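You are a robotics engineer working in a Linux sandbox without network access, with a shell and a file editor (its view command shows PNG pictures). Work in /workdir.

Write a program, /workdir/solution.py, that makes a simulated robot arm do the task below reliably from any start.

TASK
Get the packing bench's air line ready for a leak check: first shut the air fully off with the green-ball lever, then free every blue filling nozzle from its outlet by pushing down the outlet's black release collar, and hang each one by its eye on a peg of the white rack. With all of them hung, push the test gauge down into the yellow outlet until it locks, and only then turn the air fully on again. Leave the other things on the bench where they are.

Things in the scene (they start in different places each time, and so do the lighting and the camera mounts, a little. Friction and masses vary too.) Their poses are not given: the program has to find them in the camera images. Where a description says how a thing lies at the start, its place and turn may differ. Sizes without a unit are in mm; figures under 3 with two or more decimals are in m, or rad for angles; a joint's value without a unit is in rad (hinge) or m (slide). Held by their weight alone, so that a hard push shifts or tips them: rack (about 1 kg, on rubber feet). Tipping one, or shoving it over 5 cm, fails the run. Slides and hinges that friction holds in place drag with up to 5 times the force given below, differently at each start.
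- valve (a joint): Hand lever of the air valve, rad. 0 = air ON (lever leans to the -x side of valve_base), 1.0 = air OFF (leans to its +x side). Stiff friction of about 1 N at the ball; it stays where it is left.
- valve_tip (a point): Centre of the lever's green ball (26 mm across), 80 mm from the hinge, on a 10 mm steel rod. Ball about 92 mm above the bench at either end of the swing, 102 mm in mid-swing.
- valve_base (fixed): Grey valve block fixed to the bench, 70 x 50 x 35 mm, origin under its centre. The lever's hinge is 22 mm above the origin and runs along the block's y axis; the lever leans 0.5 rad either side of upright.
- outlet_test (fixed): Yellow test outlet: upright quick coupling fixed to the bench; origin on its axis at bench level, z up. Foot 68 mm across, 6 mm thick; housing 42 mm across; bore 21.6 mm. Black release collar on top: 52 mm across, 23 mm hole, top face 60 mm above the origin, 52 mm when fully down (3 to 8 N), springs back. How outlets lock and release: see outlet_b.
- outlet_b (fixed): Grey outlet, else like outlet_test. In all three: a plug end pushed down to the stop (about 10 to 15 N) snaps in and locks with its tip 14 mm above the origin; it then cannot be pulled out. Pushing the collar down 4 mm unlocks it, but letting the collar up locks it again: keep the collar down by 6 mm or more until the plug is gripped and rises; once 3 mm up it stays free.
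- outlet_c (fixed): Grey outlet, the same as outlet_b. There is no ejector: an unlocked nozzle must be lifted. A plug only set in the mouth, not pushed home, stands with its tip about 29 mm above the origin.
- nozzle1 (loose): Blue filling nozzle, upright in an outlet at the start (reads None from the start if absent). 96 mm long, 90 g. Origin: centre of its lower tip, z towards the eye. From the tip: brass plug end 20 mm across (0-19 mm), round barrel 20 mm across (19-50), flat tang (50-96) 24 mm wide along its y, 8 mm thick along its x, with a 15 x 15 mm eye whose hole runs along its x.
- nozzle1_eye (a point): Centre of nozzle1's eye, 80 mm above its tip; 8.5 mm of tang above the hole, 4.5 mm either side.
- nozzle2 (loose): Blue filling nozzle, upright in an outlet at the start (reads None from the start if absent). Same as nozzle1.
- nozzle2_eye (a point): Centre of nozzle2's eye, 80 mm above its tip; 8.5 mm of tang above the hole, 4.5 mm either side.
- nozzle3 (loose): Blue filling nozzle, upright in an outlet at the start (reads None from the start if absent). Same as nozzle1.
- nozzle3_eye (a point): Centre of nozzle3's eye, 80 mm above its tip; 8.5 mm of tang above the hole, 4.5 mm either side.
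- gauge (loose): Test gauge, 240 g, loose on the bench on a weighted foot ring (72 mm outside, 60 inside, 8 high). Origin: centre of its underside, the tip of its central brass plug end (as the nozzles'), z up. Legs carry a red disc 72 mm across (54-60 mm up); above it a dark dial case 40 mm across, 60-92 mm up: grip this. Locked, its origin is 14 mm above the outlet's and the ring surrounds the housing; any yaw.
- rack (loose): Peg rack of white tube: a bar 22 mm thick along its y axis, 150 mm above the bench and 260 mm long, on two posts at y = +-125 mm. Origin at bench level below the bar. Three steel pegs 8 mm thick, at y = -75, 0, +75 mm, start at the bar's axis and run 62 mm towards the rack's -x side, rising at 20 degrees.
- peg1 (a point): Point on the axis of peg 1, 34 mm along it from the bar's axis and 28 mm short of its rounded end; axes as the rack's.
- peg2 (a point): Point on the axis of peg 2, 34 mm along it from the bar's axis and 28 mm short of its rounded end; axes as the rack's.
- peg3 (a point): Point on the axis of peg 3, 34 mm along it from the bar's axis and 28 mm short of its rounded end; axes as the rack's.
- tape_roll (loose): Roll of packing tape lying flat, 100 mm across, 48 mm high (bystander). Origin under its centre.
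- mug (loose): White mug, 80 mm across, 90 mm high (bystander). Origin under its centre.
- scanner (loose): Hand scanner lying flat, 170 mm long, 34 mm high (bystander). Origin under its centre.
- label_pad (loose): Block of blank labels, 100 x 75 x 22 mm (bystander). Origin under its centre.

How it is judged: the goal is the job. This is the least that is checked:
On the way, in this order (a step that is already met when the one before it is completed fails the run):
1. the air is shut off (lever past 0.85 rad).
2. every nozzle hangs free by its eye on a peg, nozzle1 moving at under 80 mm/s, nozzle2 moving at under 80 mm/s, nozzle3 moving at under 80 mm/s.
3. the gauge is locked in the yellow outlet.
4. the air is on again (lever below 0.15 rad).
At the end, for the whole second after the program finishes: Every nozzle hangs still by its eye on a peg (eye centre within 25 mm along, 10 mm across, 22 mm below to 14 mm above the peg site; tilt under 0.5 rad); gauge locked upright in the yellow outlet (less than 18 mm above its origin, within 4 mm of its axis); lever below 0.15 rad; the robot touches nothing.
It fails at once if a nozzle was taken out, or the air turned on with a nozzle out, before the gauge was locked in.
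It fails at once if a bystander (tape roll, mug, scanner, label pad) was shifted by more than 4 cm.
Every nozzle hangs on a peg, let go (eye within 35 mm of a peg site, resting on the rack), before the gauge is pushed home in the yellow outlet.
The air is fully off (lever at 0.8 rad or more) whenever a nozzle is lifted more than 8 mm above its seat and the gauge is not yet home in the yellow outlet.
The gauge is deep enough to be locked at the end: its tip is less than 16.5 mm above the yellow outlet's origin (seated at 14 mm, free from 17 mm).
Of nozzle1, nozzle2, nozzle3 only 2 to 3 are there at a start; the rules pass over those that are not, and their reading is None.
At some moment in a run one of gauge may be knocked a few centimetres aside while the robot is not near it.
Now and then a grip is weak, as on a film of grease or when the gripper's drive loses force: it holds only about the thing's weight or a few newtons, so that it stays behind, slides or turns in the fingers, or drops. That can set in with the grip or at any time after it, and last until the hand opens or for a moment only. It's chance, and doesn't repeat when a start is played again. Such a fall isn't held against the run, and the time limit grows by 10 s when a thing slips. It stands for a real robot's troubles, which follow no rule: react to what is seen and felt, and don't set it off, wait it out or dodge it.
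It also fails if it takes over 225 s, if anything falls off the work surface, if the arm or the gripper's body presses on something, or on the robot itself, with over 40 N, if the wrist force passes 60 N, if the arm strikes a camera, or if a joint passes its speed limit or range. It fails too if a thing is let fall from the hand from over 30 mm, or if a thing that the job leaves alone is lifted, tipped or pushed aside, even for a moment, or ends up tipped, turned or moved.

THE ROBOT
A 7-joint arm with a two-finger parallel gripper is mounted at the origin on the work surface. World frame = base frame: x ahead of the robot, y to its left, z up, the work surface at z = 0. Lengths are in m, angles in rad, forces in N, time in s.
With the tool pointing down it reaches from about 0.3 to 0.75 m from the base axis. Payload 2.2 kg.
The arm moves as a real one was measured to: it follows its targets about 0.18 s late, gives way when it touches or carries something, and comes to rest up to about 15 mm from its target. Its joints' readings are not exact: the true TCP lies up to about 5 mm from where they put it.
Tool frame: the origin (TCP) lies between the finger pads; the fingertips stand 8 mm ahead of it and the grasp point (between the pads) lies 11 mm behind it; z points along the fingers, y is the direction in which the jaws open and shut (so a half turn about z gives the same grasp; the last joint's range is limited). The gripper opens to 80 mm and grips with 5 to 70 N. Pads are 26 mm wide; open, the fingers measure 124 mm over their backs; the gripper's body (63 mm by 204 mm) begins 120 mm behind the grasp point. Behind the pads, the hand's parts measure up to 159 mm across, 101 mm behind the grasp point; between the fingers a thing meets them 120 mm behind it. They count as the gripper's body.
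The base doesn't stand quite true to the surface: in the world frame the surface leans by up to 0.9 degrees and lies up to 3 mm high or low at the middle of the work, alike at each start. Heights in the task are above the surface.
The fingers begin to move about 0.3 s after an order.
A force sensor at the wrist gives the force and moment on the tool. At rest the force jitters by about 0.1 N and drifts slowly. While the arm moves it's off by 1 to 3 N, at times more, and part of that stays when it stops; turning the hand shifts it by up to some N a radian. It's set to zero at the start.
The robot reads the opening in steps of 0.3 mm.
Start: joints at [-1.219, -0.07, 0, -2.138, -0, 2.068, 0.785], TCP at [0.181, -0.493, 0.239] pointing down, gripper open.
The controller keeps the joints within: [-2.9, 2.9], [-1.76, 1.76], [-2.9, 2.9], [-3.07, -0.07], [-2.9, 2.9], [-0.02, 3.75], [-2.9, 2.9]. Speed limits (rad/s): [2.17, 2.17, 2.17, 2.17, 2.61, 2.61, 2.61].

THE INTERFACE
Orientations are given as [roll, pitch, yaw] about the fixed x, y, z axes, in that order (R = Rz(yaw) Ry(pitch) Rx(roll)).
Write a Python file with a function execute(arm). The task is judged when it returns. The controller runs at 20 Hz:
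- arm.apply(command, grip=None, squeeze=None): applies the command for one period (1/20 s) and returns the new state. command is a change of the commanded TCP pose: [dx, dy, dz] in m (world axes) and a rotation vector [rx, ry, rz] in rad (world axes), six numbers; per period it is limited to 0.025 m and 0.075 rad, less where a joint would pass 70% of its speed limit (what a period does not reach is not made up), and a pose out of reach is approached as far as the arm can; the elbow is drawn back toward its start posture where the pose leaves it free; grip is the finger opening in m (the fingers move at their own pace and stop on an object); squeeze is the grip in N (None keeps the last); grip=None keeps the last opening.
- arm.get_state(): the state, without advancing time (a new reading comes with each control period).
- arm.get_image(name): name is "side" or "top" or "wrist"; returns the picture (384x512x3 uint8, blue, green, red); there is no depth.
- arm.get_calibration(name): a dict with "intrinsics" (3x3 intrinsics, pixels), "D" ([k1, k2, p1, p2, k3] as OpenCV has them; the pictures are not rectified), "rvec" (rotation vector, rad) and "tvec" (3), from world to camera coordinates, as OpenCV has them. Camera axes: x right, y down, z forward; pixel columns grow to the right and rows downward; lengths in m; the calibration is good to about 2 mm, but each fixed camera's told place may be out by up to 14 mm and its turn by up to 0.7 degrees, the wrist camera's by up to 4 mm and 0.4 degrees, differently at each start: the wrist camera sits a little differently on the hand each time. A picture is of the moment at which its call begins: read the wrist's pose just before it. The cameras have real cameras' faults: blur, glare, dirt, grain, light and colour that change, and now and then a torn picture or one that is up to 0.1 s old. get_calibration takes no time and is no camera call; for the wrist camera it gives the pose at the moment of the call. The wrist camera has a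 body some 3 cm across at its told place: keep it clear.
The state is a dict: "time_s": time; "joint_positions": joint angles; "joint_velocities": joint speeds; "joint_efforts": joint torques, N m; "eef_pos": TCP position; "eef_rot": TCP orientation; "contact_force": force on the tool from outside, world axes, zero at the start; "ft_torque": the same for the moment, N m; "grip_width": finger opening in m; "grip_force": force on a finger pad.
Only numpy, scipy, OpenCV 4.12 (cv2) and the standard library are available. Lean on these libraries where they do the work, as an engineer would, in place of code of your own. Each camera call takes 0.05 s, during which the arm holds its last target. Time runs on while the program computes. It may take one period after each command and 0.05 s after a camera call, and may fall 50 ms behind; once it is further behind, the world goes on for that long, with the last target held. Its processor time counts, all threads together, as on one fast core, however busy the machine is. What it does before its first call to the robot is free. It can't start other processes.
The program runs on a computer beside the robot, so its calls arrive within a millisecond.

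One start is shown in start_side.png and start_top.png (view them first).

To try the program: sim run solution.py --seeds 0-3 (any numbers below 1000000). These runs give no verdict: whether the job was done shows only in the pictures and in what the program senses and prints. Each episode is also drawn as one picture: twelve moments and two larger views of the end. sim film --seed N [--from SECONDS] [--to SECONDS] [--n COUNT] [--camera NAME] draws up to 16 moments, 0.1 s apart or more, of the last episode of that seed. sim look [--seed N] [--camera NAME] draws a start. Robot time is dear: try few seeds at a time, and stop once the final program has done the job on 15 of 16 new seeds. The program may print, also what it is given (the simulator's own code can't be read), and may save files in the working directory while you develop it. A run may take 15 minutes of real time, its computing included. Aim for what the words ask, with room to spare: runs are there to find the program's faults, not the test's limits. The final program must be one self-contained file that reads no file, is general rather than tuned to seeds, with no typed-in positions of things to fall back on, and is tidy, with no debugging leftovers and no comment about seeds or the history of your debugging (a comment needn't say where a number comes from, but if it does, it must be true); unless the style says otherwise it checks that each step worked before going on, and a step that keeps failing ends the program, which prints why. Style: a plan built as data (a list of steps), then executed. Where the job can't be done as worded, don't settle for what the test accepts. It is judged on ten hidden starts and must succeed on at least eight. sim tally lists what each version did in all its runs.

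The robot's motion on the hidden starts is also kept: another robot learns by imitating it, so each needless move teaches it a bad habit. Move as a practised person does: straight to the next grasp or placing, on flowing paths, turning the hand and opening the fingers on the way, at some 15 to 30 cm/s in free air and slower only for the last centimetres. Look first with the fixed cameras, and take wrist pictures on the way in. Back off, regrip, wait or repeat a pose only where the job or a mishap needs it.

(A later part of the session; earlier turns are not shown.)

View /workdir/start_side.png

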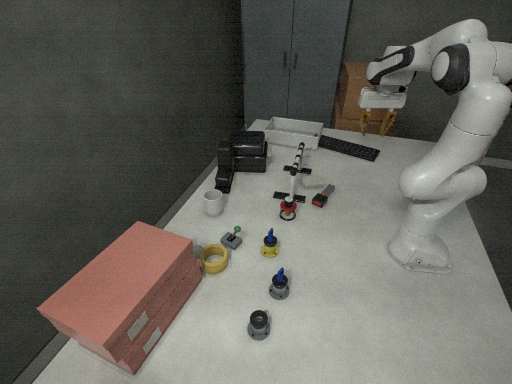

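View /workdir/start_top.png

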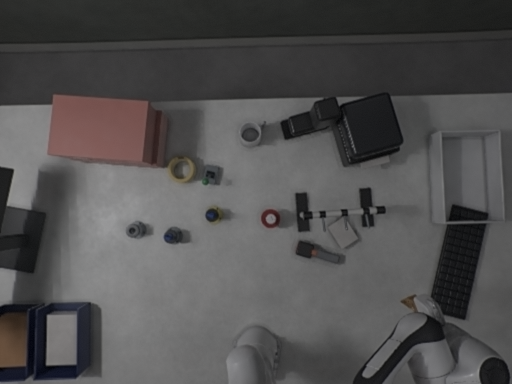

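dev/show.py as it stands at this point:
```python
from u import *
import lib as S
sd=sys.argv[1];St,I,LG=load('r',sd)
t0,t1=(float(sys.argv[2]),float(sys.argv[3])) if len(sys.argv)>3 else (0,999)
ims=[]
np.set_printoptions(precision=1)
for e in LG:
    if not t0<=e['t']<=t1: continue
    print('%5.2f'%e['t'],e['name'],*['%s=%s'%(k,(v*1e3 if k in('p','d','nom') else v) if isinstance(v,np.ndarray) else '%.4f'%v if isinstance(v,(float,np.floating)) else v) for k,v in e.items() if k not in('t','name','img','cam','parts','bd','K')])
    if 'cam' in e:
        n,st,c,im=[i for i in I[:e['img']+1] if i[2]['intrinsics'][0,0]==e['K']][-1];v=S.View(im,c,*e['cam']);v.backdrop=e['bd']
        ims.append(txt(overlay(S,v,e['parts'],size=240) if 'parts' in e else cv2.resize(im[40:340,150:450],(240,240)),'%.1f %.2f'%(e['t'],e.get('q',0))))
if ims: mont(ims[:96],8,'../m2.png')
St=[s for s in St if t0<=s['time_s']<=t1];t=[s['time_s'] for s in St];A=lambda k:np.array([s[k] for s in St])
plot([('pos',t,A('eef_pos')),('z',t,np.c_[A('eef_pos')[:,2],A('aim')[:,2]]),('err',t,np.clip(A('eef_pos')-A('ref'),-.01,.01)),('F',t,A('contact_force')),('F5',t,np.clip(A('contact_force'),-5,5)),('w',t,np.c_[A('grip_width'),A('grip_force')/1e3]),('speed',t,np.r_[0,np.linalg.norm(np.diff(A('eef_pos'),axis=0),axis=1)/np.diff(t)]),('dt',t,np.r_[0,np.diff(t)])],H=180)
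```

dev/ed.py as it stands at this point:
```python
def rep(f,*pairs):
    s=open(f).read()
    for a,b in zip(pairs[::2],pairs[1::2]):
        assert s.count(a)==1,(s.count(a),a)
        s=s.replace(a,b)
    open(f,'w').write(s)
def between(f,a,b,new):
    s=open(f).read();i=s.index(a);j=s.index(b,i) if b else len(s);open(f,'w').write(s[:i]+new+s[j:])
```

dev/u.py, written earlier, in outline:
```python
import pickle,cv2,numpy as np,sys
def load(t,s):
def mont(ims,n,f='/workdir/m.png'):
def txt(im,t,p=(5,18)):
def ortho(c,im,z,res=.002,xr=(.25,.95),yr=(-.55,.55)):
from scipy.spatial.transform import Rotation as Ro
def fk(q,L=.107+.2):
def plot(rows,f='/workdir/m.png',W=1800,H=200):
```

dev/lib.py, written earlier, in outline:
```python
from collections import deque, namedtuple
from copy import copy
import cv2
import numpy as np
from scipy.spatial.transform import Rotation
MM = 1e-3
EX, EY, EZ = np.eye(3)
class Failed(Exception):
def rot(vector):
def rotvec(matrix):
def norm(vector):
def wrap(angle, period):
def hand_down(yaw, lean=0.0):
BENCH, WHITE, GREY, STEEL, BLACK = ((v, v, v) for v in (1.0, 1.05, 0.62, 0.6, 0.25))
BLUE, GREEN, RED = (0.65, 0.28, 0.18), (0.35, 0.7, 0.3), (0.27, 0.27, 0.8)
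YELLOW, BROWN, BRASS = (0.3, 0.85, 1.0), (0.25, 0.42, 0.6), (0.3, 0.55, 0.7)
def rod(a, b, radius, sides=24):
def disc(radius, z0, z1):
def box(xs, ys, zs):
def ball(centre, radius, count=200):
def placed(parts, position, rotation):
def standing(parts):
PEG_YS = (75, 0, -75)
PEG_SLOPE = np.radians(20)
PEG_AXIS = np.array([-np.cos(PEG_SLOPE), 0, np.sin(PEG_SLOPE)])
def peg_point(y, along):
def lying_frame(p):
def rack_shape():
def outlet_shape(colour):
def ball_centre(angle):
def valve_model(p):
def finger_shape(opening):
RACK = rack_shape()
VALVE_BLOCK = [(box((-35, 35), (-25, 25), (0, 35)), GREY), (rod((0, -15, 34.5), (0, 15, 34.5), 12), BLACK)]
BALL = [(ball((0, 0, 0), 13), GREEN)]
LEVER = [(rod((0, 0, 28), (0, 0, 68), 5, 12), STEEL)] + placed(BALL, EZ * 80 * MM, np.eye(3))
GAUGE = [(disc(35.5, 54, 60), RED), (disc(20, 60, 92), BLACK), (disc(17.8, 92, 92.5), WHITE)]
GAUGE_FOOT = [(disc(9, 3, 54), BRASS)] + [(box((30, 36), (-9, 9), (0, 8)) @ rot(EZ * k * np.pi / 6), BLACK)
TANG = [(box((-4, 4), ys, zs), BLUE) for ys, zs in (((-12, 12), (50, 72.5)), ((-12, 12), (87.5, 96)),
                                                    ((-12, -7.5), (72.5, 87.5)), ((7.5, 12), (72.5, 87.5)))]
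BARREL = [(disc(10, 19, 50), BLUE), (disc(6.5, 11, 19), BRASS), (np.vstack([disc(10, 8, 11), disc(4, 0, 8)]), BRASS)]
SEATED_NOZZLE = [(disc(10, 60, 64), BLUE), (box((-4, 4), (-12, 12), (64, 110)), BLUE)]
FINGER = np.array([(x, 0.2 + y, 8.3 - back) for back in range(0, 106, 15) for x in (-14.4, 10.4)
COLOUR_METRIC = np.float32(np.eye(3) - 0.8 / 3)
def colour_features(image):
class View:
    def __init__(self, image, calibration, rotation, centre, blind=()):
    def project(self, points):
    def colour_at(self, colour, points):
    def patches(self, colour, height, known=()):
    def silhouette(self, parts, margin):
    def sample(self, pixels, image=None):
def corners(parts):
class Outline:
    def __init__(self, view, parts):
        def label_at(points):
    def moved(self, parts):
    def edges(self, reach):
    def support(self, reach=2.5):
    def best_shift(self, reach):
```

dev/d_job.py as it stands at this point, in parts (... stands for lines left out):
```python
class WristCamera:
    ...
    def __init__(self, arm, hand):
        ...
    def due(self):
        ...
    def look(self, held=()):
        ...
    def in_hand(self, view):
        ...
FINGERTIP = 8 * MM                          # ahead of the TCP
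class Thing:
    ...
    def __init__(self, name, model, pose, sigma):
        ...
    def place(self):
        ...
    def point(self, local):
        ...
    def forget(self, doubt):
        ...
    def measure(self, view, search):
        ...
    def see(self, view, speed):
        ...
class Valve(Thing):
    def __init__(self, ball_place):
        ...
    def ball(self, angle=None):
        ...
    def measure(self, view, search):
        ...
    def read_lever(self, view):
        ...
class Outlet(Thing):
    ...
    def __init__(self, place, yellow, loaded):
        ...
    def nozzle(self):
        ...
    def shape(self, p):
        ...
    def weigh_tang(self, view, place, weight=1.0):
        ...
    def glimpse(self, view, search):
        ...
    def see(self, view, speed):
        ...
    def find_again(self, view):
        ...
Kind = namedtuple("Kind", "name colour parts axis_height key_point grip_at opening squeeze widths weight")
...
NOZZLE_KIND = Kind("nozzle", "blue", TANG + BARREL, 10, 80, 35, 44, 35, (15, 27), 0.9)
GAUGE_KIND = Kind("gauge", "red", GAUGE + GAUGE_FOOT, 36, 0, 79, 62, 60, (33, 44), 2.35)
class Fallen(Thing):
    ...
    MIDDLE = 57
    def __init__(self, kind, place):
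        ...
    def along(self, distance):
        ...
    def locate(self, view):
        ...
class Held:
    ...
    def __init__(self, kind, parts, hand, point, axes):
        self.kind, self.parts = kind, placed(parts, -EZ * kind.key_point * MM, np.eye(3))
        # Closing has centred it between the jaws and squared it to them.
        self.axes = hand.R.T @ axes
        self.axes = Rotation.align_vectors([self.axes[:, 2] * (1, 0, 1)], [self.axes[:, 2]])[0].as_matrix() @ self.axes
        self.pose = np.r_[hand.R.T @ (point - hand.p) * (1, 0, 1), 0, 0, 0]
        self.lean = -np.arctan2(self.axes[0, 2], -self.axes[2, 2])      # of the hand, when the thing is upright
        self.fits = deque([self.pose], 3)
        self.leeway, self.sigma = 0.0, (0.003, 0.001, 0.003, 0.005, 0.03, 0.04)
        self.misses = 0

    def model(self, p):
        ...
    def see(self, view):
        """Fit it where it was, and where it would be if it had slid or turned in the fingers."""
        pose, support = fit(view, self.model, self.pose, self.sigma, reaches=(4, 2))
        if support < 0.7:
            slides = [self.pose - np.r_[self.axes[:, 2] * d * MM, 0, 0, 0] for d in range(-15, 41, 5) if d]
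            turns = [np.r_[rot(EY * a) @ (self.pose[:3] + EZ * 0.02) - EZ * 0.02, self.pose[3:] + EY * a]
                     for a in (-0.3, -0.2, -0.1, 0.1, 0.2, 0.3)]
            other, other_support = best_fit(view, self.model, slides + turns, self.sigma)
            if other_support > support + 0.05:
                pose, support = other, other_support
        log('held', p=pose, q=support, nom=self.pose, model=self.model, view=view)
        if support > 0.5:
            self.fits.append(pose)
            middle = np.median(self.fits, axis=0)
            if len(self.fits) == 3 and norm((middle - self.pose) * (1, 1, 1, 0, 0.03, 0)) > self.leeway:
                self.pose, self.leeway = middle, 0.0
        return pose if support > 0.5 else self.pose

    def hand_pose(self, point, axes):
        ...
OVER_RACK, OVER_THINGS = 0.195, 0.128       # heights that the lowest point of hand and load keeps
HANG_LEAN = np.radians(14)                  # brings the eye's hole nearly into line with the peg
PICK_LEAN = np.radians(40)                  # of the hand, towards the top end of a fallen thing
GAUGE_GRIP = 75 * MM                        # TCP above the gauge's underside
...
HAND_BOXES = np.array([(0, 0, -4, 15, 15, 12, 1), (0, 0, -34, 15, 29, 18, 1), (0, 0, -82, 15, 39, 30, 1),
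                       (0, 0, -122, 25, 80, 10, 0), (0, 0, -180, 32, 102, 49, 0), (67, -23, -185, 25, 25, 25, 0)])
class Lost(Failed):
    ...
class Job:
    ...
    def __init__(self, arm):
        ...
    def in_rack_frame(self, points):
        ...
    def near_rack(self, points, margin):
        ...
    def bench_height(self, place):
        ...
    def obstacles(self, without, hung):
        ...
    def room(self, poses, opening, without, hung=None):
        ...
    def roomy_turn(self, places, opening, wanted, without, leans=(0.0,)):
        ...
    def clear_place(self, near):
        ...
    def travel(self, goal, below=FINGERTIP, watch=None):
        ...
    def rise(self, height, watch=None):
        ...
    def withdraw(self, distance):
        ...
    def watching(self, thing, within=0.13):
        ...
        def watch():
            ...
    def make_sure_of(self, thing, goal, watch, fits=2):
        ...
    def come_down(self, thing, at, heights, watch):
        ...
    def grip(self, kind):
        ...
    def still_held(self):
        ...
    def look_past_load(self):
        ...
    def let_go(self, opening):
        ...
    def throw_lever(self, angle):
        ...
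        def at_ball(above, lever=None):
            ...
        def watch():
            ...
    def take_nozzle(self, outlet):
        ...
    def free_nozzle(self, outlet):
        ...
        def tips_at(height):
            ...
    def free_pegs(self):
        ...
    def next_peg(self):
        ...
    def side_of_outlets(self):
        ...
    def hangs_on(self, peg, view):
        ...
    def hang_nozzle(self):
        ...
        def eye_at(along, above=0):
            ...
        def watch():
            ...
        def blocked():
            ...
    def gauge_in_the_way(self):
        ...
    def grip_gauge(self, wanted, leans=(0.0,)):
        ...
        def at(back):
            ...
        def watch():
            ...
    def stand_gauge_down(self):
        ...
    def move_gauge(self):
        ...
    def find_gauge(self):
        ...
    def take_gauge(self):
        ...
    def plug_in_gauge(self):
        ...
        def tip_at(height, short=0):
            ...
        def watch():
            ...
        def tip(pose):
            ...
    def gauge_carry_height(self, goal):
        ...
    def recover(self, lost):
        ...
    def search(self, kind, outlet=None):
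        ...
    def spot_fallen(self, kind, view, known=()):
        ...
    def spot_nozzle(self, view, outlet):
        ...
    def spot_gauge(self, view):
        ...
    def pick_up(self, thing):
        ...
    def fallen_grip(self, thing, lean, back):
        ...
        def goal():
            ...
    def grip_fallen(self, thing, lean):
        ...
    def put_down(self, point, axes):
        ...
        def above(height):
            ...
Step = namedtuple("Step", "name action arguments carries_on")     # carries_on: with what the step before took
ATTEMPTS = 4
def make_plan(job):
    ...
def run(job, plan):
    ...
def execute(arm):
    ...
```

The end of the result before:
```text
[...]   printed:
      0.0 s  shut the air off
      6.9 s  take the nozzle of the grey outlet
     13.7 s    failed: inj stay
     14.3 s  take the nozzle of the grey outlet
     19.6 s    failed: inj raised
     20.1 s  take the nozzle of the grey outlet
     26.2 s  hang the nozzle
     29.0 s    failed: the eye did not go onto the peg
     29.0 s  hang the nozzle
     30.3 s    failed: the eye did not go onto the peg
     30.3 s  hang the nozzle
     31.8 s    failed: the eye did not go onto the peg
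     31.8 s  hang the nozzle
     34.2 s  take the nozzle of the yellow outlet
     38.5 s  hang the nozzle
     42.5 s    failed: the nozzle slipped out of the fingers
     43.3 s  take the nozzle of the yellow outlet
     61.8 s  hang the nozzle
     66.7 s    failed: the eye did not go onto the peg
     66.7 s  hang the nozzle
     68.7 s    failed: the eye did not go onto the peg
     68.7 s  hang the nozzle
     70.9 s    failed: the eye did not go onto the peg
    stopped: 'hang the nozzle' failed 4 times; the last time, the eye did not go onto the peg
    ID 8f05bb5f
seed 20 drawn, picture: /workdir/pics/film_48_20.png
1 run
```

```bash
cd /workdir/dev; python3 show.py 20 26 34 | grep -v rack; cp ../m.png a.png; cp ../m2.png a2.png;  python3 show.py 20 43 72 | awk 'NR%2' | cut -c1-150; cd ..; sim film --seed 20 --from 43 --to 69 --n 16 --camera wrist
```

View /workdir/dev/a2.png

View /workdir/m2.png

```text
26.28 held p=[   7.2    0.3  -47.9   -0.3 -309.7  -14.5] q=0.4695 nom=[ -0.6   0.  -49.    0.    0.    0. ]
26.48 held p=[   7.5    0.1  -48.2    0.2 -305.9  -16. ] q=0.4659 nom=[ -0.6   0.  -49.    0.    0.    0. ]
26.78 held p=[ -1.4  -0.7 -22.5  -0.1   6.2 -16.1] q=0.5231 nom=[ -0.6   0.  -49.    0.    0.    0. ]
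27.08 held p=[ -2.   -0.8 -21.   -3.3   9.2 -18. ] q=0.5079 nom=[ -0.6   0.  -49.    0.    0.    0. ]
27.38 held p=[ -2.5  -0.6 -21.7  -0.9 -13.2 -38. ] q=0.5215 nom=[ -1.4  -0.7 -22.5  -0.1   6.2 -16.1]
27.68 held p=[ -2.2  -0.6 -21.6  -1.7  16.2 -36.9] q=0.4685 nom=[ -2.   -0.7 -21.7  -0.9   6.2 -18. ]
27.88 held p=[ -2.3  -0.7 -21.1  -2.2  14.9 -35. ] q=0.4501 nom=[ -2.   -0.7 -21.7  -0.9   6.2 -18. ]
28.08 held p=[ -1.7  -0.6 -24.4  -4.1 -18.2 -22. ] q=0.5324 nom=[ -2.   -0.7 -21.7  -0.9   6.2 -18. ]
28.28 held p=[ -2.8  -0.3 -21.2  -5.3 -19.1 -44.1] q=0.5496 nom=[ -2.   -0.6 -21.7  -3.3 -13.2 -22. ]
28.48 held p=[ -2.9  -0.4 -21.5  -5.  -20.3 -57.4] q=0.4539 nom=[ -2.5  -0.6 -21.7  -4.1 -18.2 -38. ]
28.68 held p=[ -2.9  -0.4 -21.1  -5.9 -18.8 -57.6] q=0.4845 nom=[ -2.5  -0.6 -21.7  -4.1 -18.2 -38. ]
29.13 held p=[ -2.8  -0.4 -21.3  -5.4 -21.4 -55.2] q=0.4741 nom=[ -2.5  -0.6 -21.7  -4.1 -18.2 -38. ]
29.33 held p=[ -2.9  -0.4 -20.9  -6.1 -19.4 -58.1] q=0.4871 nom=[ -2.5  -0.6 -21.7  -4.1 -18.2 -38. ]
29.53 held p=[ -2.9  -0.5 -21.1  -5.7 -20.1 -59.6] q=0.4768 nom=[ -2.5  -0.6 -21.7  -4.1 -18.2 -38. ]
29.73 held p=[ -3.   -0.4 -21.   -6.3 -17.9 -56.5] q=0.5211 nom=[ -2.5  -0.6 -21.7  -4.1 -18.2 -38. ]
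29.93 held p=[ -3.1  -0.4 -20.5  -6.6 -18.4 -66.5] q=0.5391 nom=[ -2.8  -0.4 -21.2  -5.3 -18.2 -44.1]
30.38 held p=[ -3.1  -0.3 -20.7  -7.1 -18.8 -83.3] q=0.4633 nom=[ -3.   -0.4 -21.   -6.3 -18.4 -56.5]
30.58 held p=[ -3.2  -0.3 -20.4  -8.1 -17.  -86.5] q=0.5258 nom=[ -3.   -0.4 -21.   -6.3 -18.4 -56.5]
30.78 held p=[  -3.3   -0.2  -20.4   -7.6  -16.  -100.8] q=0.5732 nom=[ -3.1  -0.4 -20.5  -6.6 -17.9 -66.5]
30.98 held p=[  -3.2   -0.3  -20.6   -7.5  -17.6 -140.5] q=0.5643 nom=[ -3.2  -0.3 -20.4  -7.6 -17.  -86.5]
31.18 held p=[  -3.3   -0.2  -20.4   -8.4  -15.2 -153. ] q=0.6457 nom=[  -3.2   -0.3  -20.4   -7.6  -17.  -100.8]
31.38 held p=[  -3.4   -0.3  -20.4   -8.3  -14.9 -176.2] q=0.5952 nom=[  -3.3   -0.2  -20.4   -7.6  -16.  -140.5]
31.88 held p=[  -3.2   -0.3  -20.7   -7.9  -18.1 -180.1] q=0.5604 nom=[  -3.3   -0.3  -20.4   -8.3  -15.2 -153. ]
32.08 held p=[  -3.3   -0.3  -20.6   -8.4  -16.  -180.2] q=0.5726 nom=[  -3.3   -0.3  -20.4   -8.3  -15.2 -153. ]
32.28 held p=[  -3.2   -0.3  -20.7   -8.9  -15.7 -187.4] q=0.6337 nom=[  -3.3   -0.3  -20.6   -8.3  -16.  -180.1]
32.48 held p=[  -3.2   -0.3  -20.8   -8.7  -15.7 -187.2] q=0.6101 nom=[  -3.2   -0.3  -20.7   -8.4  -16.  -180.2]
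32.68 held p=[  -3.3   -0.3  -20.7   -9.2  -15.5 -191.3] q=0.6317 nom=[  -3.2   -0.3  -20.7   -8.7  -15.7 -187.2]
33.38 held p=[  -3.4   -0.2  -20.6   -9.   -24.6 -196.8] q=0.4258 nom=[  -3.2   -0.3  -20.7   -8.9  -15.7 -187.4]
44.38 locate p=[ 172.7  323.7    4.4 3335.1   76.2   -3.3] q=0.8395
44.78 fallen nozzle p=[ 172.9  323.4    3.3 3333.3   91.4  -14.3] q=0.8573 seen=True speed=0.0214
45.18 fallen nozzle p=[ 174.2  323.3    4.3 3336.3   78.8  -12.4] q=0.8321 seen=True speed=0.0285
45.58 fallen nozzle p=[ 175.4  323.7    4.6 3346.5  134.2  -12.1] q=0.8129 seen=True speed=0.0281
45.98 fallen nozzle p=[ 176.5  324.5    5.1 3343.7   54.6   -4.2] q=0.8231 seen=True speed=0.0266
46.38 fallen nozzle p=[ 177.   325.1    5.1 3378.3   55.8    1.4] q=0.8242 seen=True speed=0.0264
46.78 fallen nozzle p=[ 177.9  326.8    5.8 3359.2   56.7    7.4] q=0.7392 seen=True speed=0.0264
47.18 fallen nozzle p=[ 177.5  327.5    6.  3356.9  -41.4   16.5] q=0.7745 seen=True speed=0.0478
47.58 fallen nozzle p=[ 175.1  327.8    6.6 3359.  -126.8   23.5] q=0.7665 seen=True speed=0.1450
47.98 fallen nozzle p=[ 173.   327.8    6.9 3351.8 -215.9   32.5] q=0.6310 seen=True speed=0.1297
56.68 locate p=[ 210.6  347.2    7.2 1061.3 -466.9   -0.2] q=0.8422
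57.08 fallen nozzle p=[ 210.6  347.3    6.7 1052.5 -463.4    2.9] q=0.8581 seen=True speed=0.0637
57.48 fallen nozzle p=[ 210.1  346.6    5.4 1062.4 -429.3    2.4] q=0.8126 seen=True speed=0.1598
57.88 fallen nozzle p=[ 210.3  345.7    4.7 1055.7 -369.2    1.1] q=0.6837 seen=True speed=0.1260
58.28 fallen nozzle p=[ 208.8  344.1    2.6 1054.6 -250.6   -4. ] q=0.7397 seen=True speed=0.1054
58.68 fallen nozzle p=[ 209.4  346.     2.2 1060.6 -197.3   10.2] q=0.7238 seen=True speed=0.0852
59.18 fallen nozzle p=[ 207.   344.9    2.4 1063.3 -138.9   15.8] q=0.6549 seen=True speed=0.0744
61.93 held p=[ 42.    0.  -20.1  -9.   -8.6 -16.4] q=0.4463 nom=[ 42.5  -0.  -25.5   0.    0.    0. ]
62.33 held p=[ 34.8   0.3 -14.6 -13.2  -8.8 -23.3] q=0.5365 nom=[ 42.5  -0.  -25.5   0.    0.    0. ]
62.83 held p=[ 41.9  -0.1 -20.7  -3.9 -32.4 -16.3] q=0.4623 nom=[ 42.5  -0.  -25.5   0.    0.    0. ]
63.43 held p=[ 41.8  -0.1 -20.2  -5.7 -27.  -13.3] q=0.4701 nom=[ 42.5  -0.  -25.5   0.    0.    0. ]
64.03 held p=[ 34.6   0.2 -15.1 -16.7   0.9 -22.7] q=0.5402 nom=[ 42.5  -0.  -25.5   0.    0.    0. ]
64.23 held p=[ 34.9   0.3 -14.6 -14.3  -2.  -27.2] q=0.5537 nom=[ 34.8   0.2 -15.1 -13.2   0.  -22.7]
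64.43 held p=[ 34.5   0.3 -13.5 -13.1  -9.9 -23.5] q=0.5617 nom=[ 34.8   0.3 -14.6 -14.3  -2.  -23.3]
64.63 held p=[ 34.5   0.2 -14.1 -17.1  -4.  -22.3] q=0.5584 nom=[ 34.6   0.3 -14.6 -14.3  -2.  -23.5]
64.83 held p=[ 34.    0.3 -12.8 -13.9  -5.5 -22.4] q=0.5814 nom=[ 34.5   0.3 -14.1 -14.3  -4.  -23.5]
65.03 held p=[ 34.2   0.3 -12.7 -13.4  -8.  -23.1] q=0.5681 nom=[ 34.5   0.3 -13.5 -13.9  -5.5 -22.4]
65.23 held p=[ 33.9   0.4 -12.3 -18.   -9.7 -20.8] q=0.5968 nom=[ 34.2   0.3 -12.8 -13.9  -5.5 -22.4]
66.78 held p=[ 34.    0.4 -12.2 -17.1  -9.1 -22. ] q=0.5755 nom=[ 34.    0.3 -12.7 -13.9  -8.  -22.4]
66.98 held p=[ 33.8   0.4 -11.9 -20.7  -9.8 -18.5] q=0.5942 nom=[ 34.    0.4 -12.3 -17.1  -9.1 -22. ]
67.18 held p=[ 33.8   0.4 -12.  -19.9 -10.7 -19.8] q=0.5712 nom=[ 33.9   0.4 -12.2 -18.   -9.7 -20.8]
67.38 held p=[ 33.6   0.4 -11.8 -23.8  -9.1 -16.1] q=0.5889 nom=[ 33.8   0.4 -12.  -19.9  -9.8 -19.8]
67.58 held p=[ 33.7   0.4 -11.9 -26.2  -7.5 -16.2] q=0.5905 nom=[ 33.8   0.4 -11.9 -20.7  -9.8 -18.5]
67.78 held p=[ 33.8   0.5 -11.9 -26.4 -10.5 -17. ] q=0.5723 nom=[ 33.7   0.4 -11.9 -23.8  -9.1 -16.2]
67.98 held p=[ 33.9   0.5 -11.9 -25.2 -11.1 -14.5] q=0.5758 nom=[ 33.7   0.4 -11.9 -26.2  -9.1 -16.2]
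68.78 held p=[ 33.5   0.9 -11.6 -22.9  -6.   -6.7] q=0.5563 nom=[ 33.8   0.5 -11.9 -26.2 -10.5 -16.2]
68.98 held p=[ 33.7   0.9 -11.9 -23.6  -9.   -5.8] q=0.5591 nom=[ 33.8   0.5 -11.9 -25.2 -10.5 -14.5]
69.18 held p=[ 33.5   0.9 -11.5 -26.   -6.8  -4.2] q=0.5539 nom=[ 33.7   0.9 -11.9 -23.6  -9.   -6.7]
69.38 held p=[ 33.7   0.9 -11.7 -27.2  -9.5  -1.5] q=0.5687 nom=[ 33.5   0.9 -11.6 -23.6  -6.8  -5.8]
69.58 held p=[ 33.6   0.9 -11.5 -27.2  -8.   -1.2] q=0.5727 nom=[ 33.7   0.9 -11.7 -26.   -9.   -4.2]
69.78 held p=[ 33.6   1.  -11.6 -31.3  -7.    0.7] q=0.5577 nom=[ 33.6   0.9 -11.5 -27.2  -8.   -1.5]
69.98 held p=[ 33.5   0.9 -11.7 -30.7  -7.5  -1.8] q=0.5532 nom=[ 33.6   0.9 -11.6 -27.2  -8.   -1.2]
picture: /workdir/pics/part_3_20.png
```

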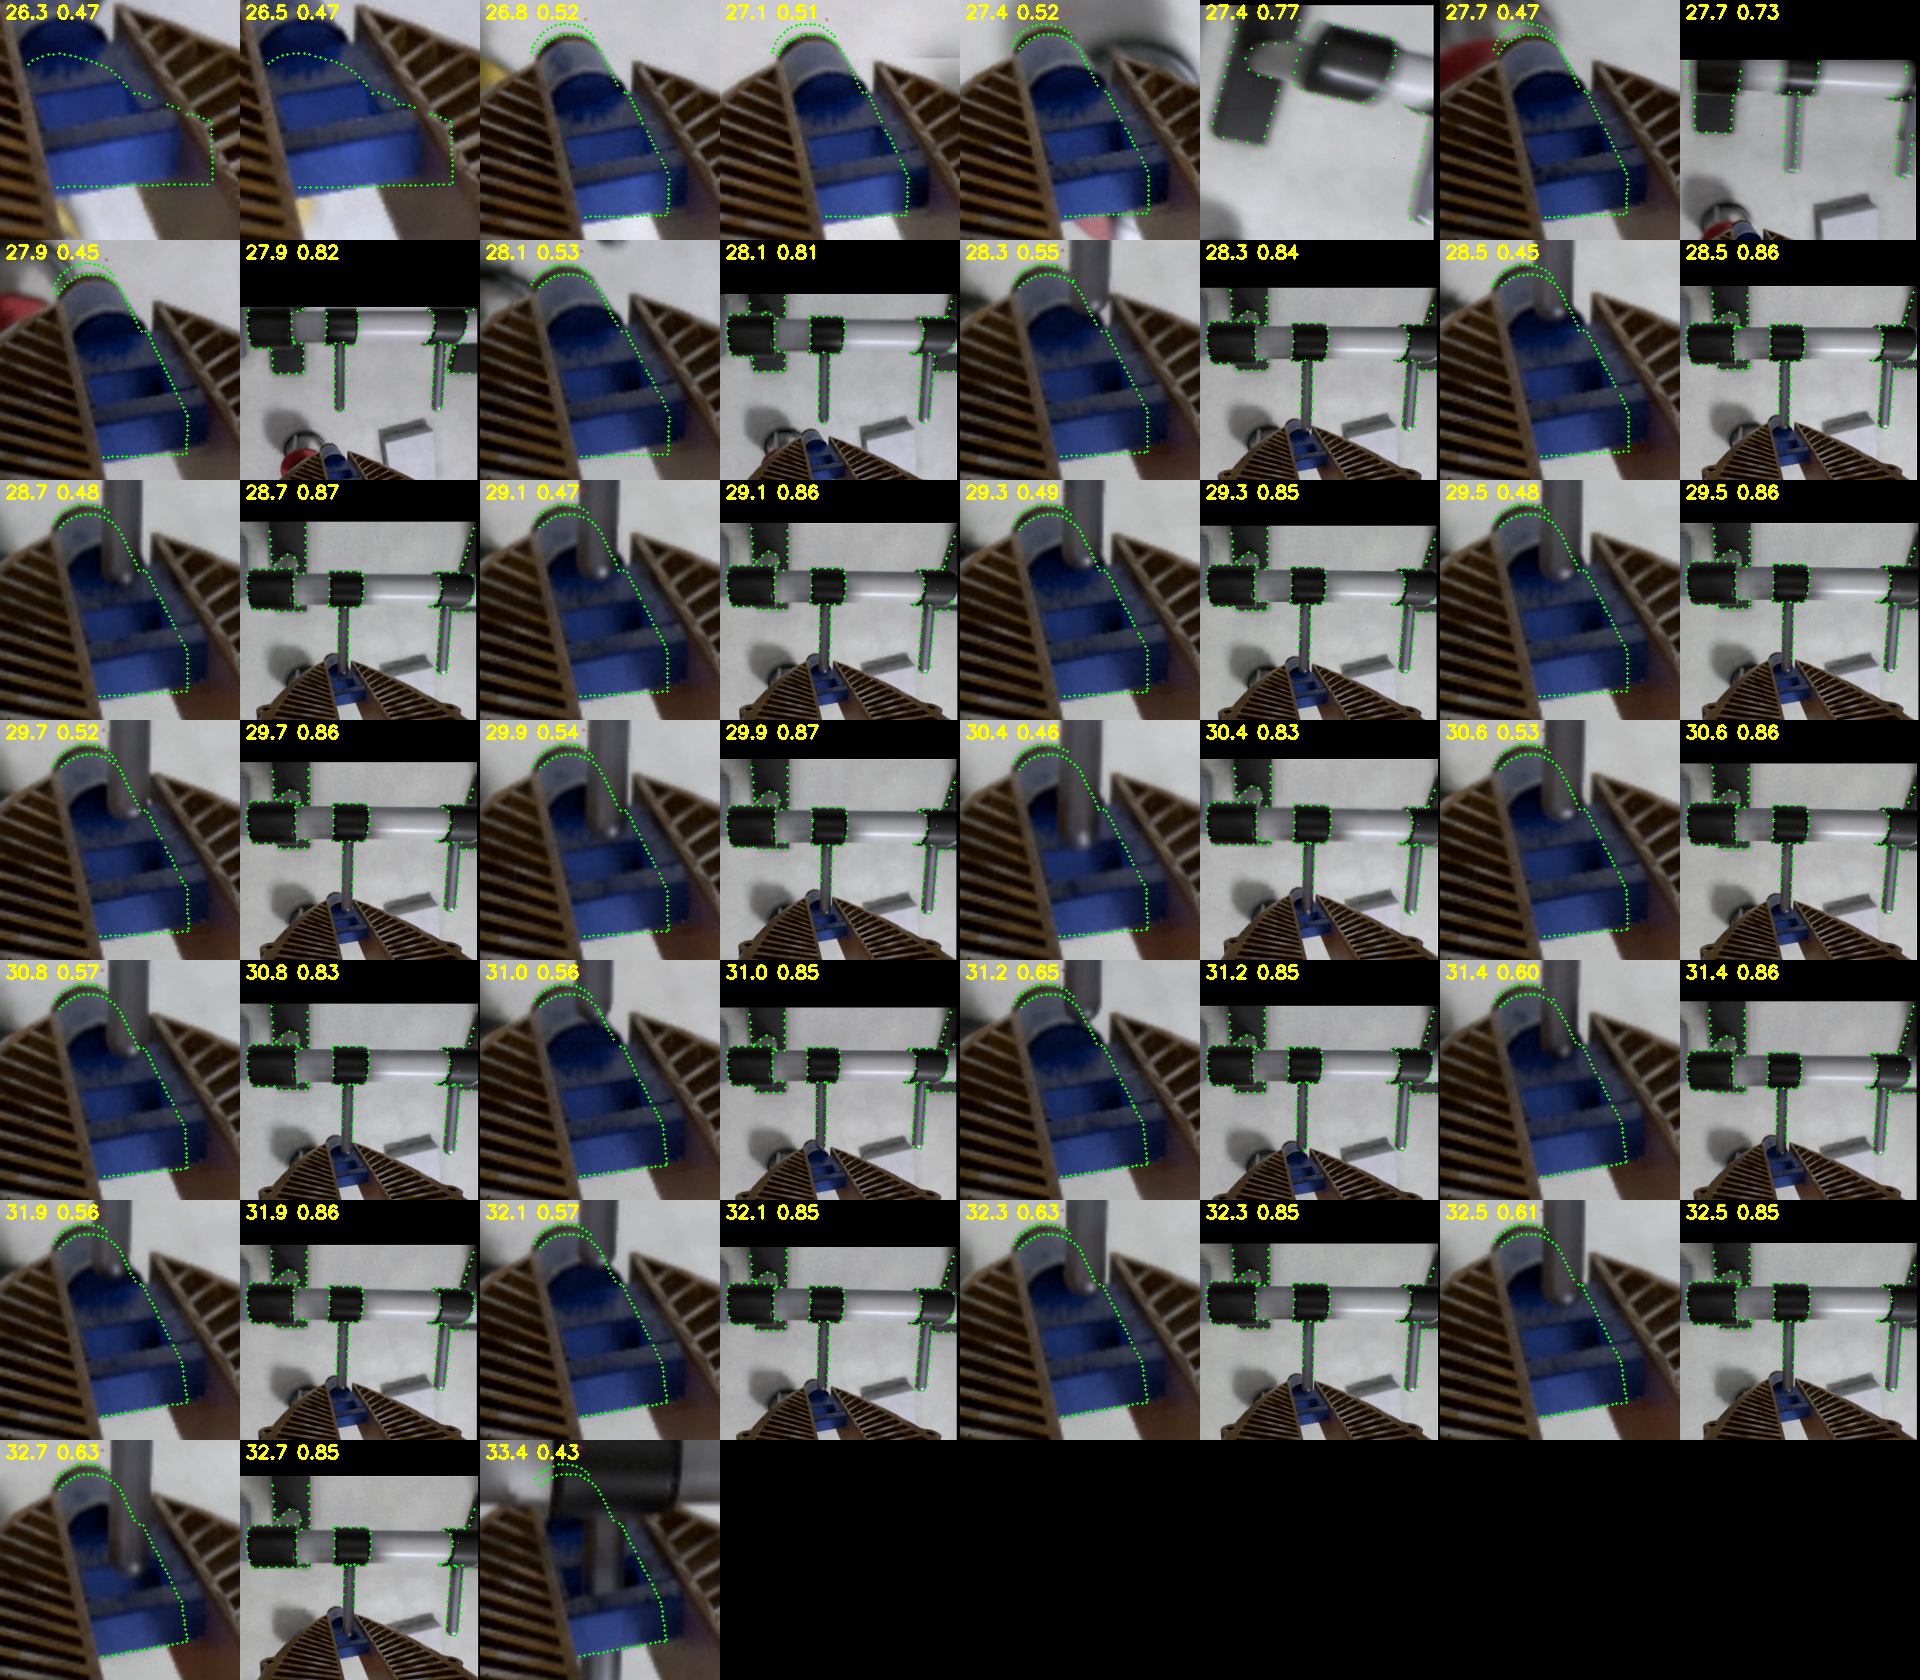

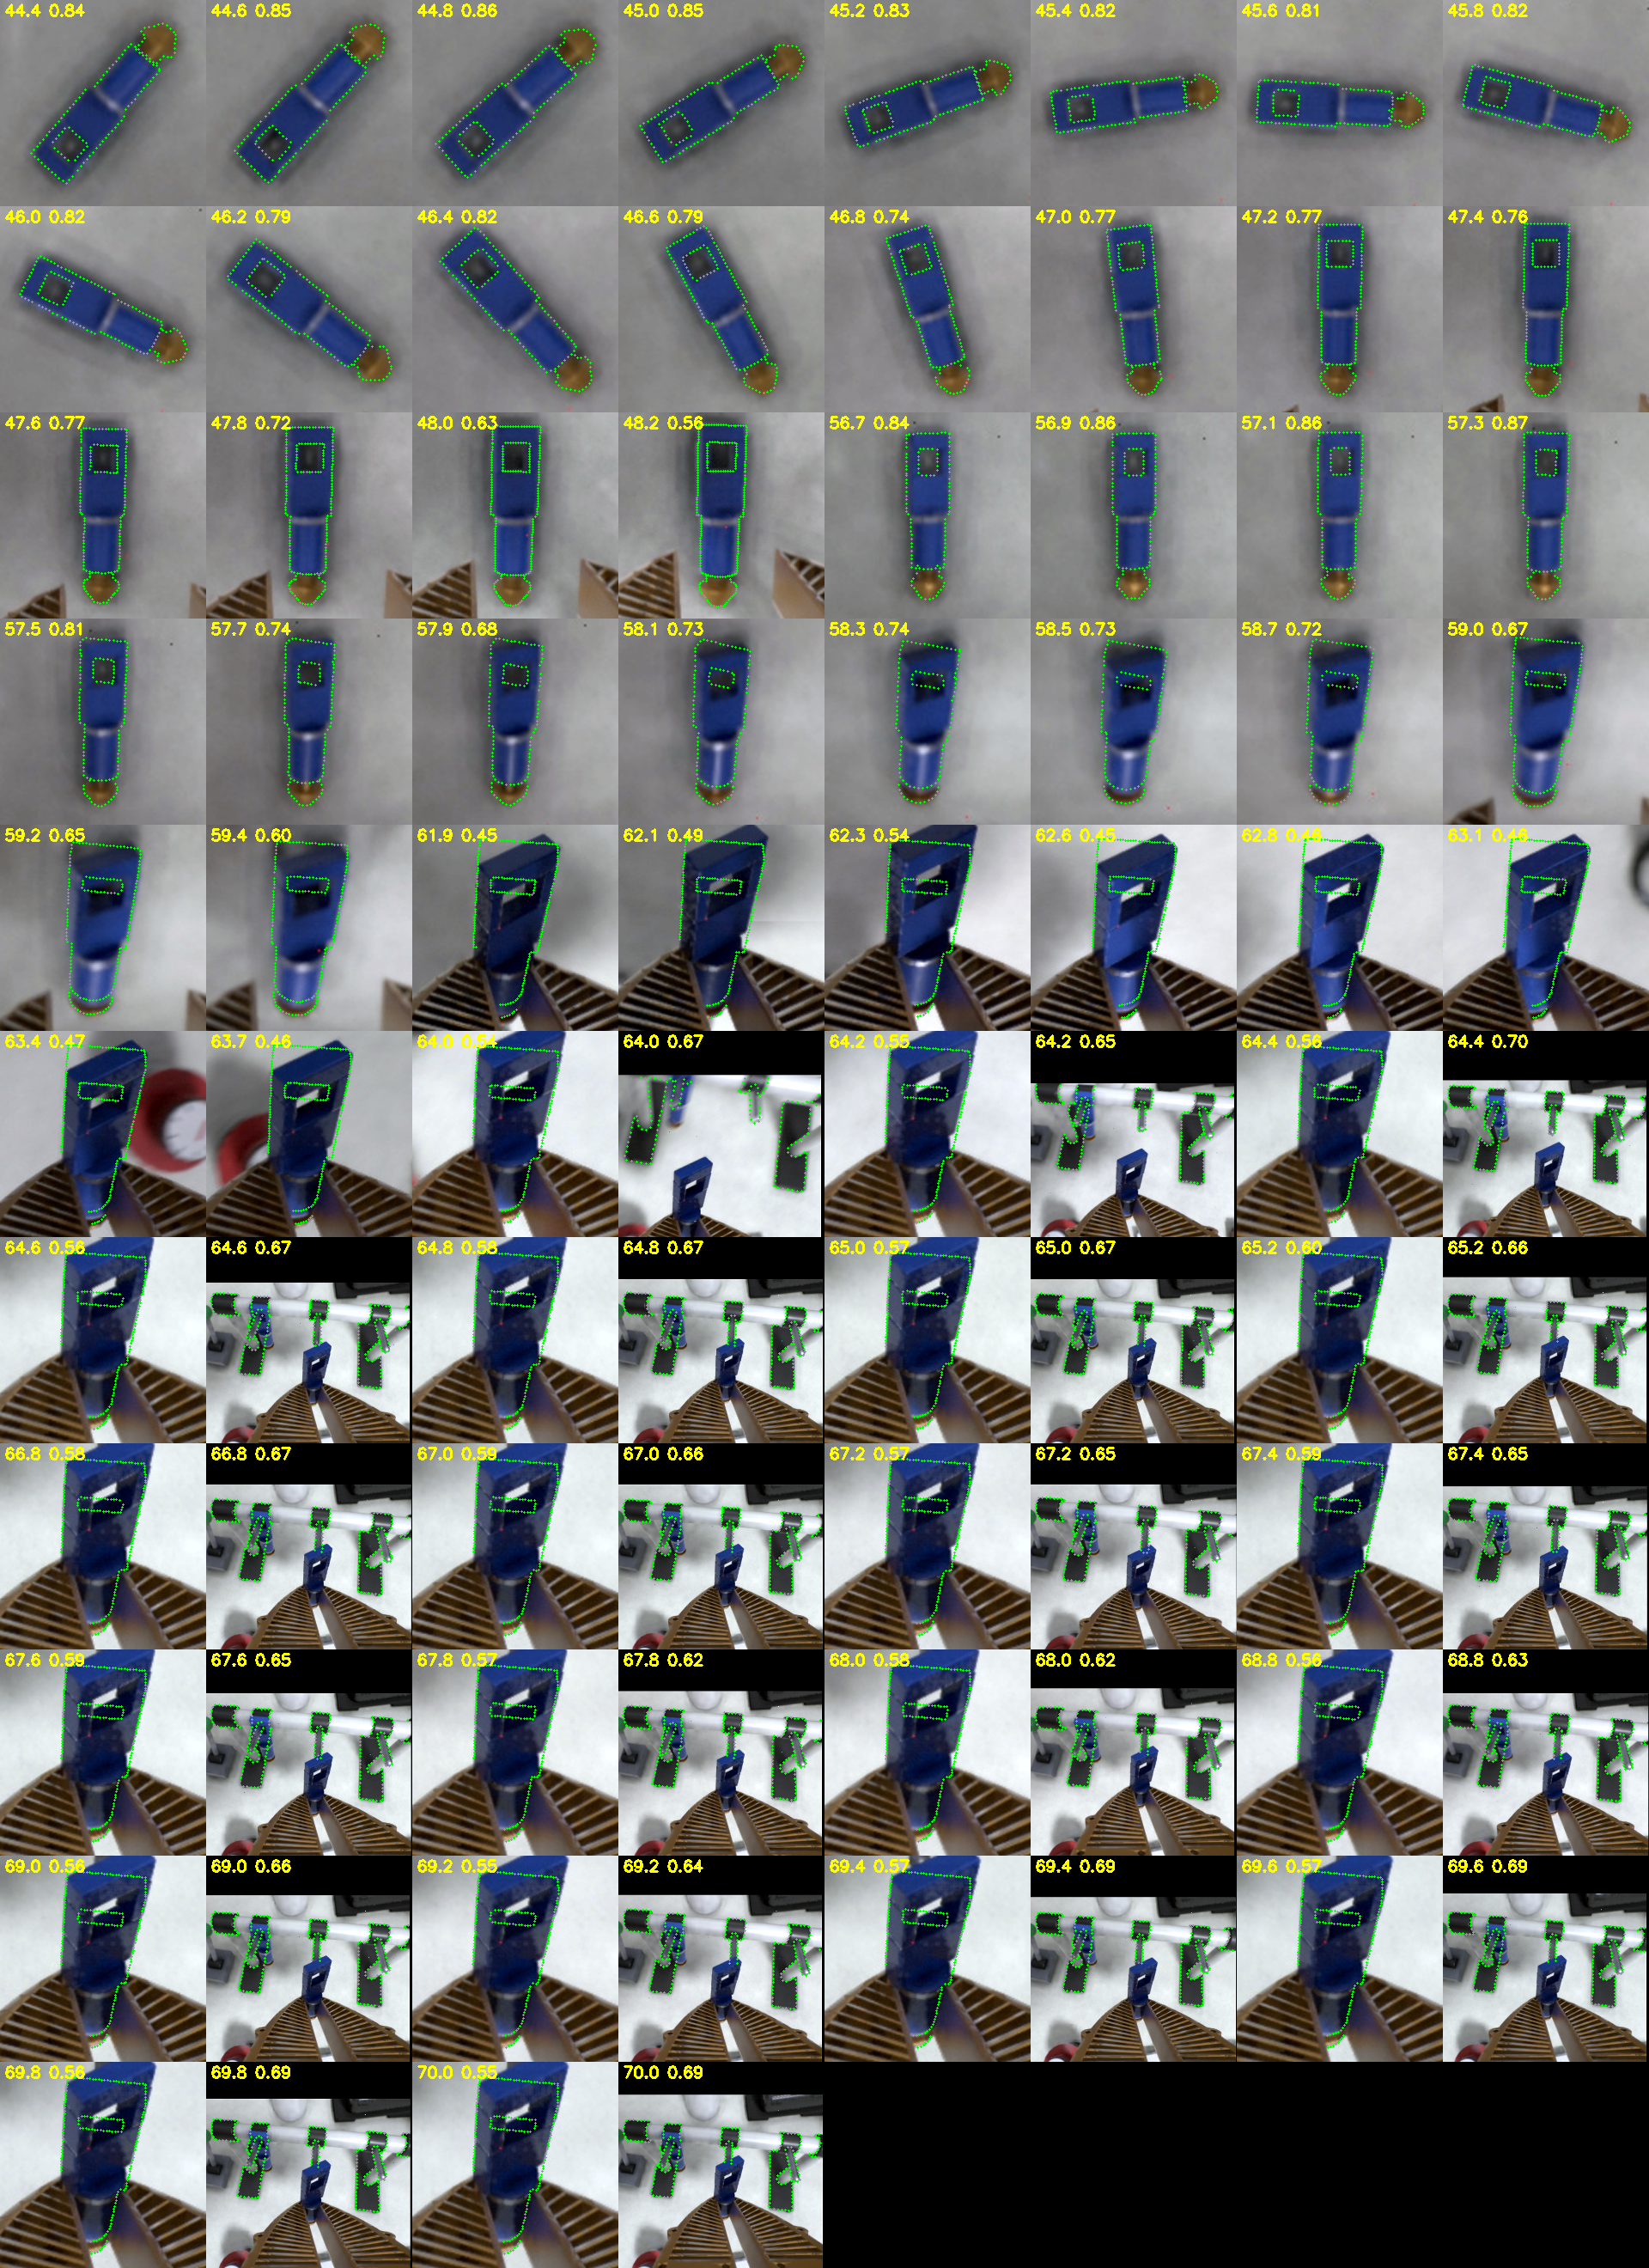

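```bash
cd /workdir/dev; python3 - <<'E'
from ed import *
f='d_job.py'
between(f,'''        self.leeway, self.sigma = 0.0''','''        log('held\'''','''        self.leeway, self.sigma = 0.0, (0.003, 0.001, 0.003, 0.005, 0.03, 0.04)
        self.misses = 0

    def model(self, p):
        return placed(self.parts, p[:3], rot(p[3:]) @ self.axes)

    def turned(self, turn, about):
        return np.r_[rot(turn) @ (self.pose[:3] - about) + about, rotvec(rot(turn) @ rot(self.pose[3:]))]

    def find_roll(self, view):
        """Held by its round barrel, a nozzle may have any of the rolls in which it can lie."""
        guesses = [self.turned(self.axes[:, 2] * roll, self.pose[:3]) for roll in np.arange(-1.2, 1.3, 0.2)]
        self.pose, support = best_fit(view, self.model, guesses, (0.003, 0.001, 0.003, 0.05, 0.03, 0.05), 13)
        log('roll', p=self.pose, q=support, model=self.model, view=view)
        self.fits.clear()

    def see(self, view):
        """Fit it where it was, and where it would be if it had slid or turned in the fingers."""
        pose, support = fit(view, self.model, self.pose, self.sigma, reaches=(4, 2))
        if support < 0.7:
            slides = [self.pose - np.r_[self.axes[:, 2] * d * MM, 0, 0, 0] for d in range(-15, 41, 5) if d]
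            turns = [self.turned(EY * a, -0.02 * EZ) for a in (-0.3, -0.2, -0.1, 0.1, 0.2, 0.3)]
            other, other_support = best_fit(view, self.model, slides + turns, self.sigma)
            if other_support > support + 0.05:
                pose, support = other, other_support
''')
rep(f,'''        turned = self.pose[4] if abs(self.pose[4]) > 0.08 else 0.0
        rotation = axes @ (rot(EY * turned) @ self.axes).T
''','''        turn = self.pose[3:] * np.clip(norm(self.pose[3:]) / 0.06 - 1, 0, 1)    # a slight turn is noise
        rotation = axes @ (rot(turn) @ self.axes).T
''','(0, -6, 6, -11)[held.misses % 4]','(0, -6, 6, -11, 11)[held.misses % 5]','ATTEMPTS = 4','ATTEMPTS = 5',
'''            self.rise(0.2, self.still_held)
''','''            self.rise(0.2, self.still_held)
            self.held.find_roll(self.camera.in_hand(self.camera.look()))
''')
E
cat a_vision.py b_survey.py c_motion.py d_job.py > lib.py
cat > t_h4.py <<'E'
from u import *
import lib as S,time
from lib import *
S.log=lambda n,**k:print(n,k['p']*1e3,round(k['q'],2))
np.set_printoptions(precision=1)
St,I,LG=load('r',20);ims=[]
H=[e for e in LG if e['name']=='held' and e['t']>61]
f=[e for e in LG if e['name']=='fallen nozzle'][-1];s=[s for s in St if s['time_s']>61.1][0]
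class h: p=s['eef_pos'];R=Rotation.from_euler('xyz',s['eef_rot']).as_matrix()
for e in H[:10:2]:
    held=Held(NOZZLE_KIND,NOZZLE_KIND.parts,h,h.p+h.R@H[0]['nom'][:3],lying_frame(f['p']))
    n,st,c,im=I[e['img']];v=View(im,c,*e['cam']);v.backdrop=e['bd'];t=time.time()
    held.find_roll(v);print(time.time()-t);ims.append(overlay(S,v,held.model(held.pose),size=380))
held.sigma=(0.003, 0.001, 0.003, 0.02, 0.02, 0.02)
for e in H[10:25:3]:
    n,st,c,im=I[e['img']];v=View(im,c,*e['cam']);v.backdrop=e['bd'];p=held.see(v);ims.append(overlay(S,v,held.model(p),size=380))
mont(ims,5)
E
python3 t_h4.py
```

View /workdir/m.png

```text
roll [  40.9   -0.5  -26.8  485.8   11.3 -406.4] 0.81
0.4001493453979492
roll [  40.9   -0.6  -27.3  491.6   11.5 -408.1] 0.86
0.39471864700317383
roll [  41.    -0.6  -27.3  482.    16.  -403.8] 0.82
0.393756628036499
roll [  41.    -0.8  -28.5  509.6    8.7 -417.8] 0.85
0.38260841369628906
roll [  40.8   -0.7  -28.   492.6    9.  -405.5] 0.91
0.3321042060852051
held [  40.9   -0.9  -29.   494.4   12.8 -406.8] 0.9
held [  40.9   -0.9  -29.   495.4   11.7 -407.2] 0.9
held [  40.9   -0.9  -28.9  494.7   11.3 -407.2] 0.9
held [  41.    -1.   -29.5  496.2   15.3 -408.1] 0.9
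held [  40.4   -0.5  -29.6  496.5   29.4 -404.5] 0.89
```

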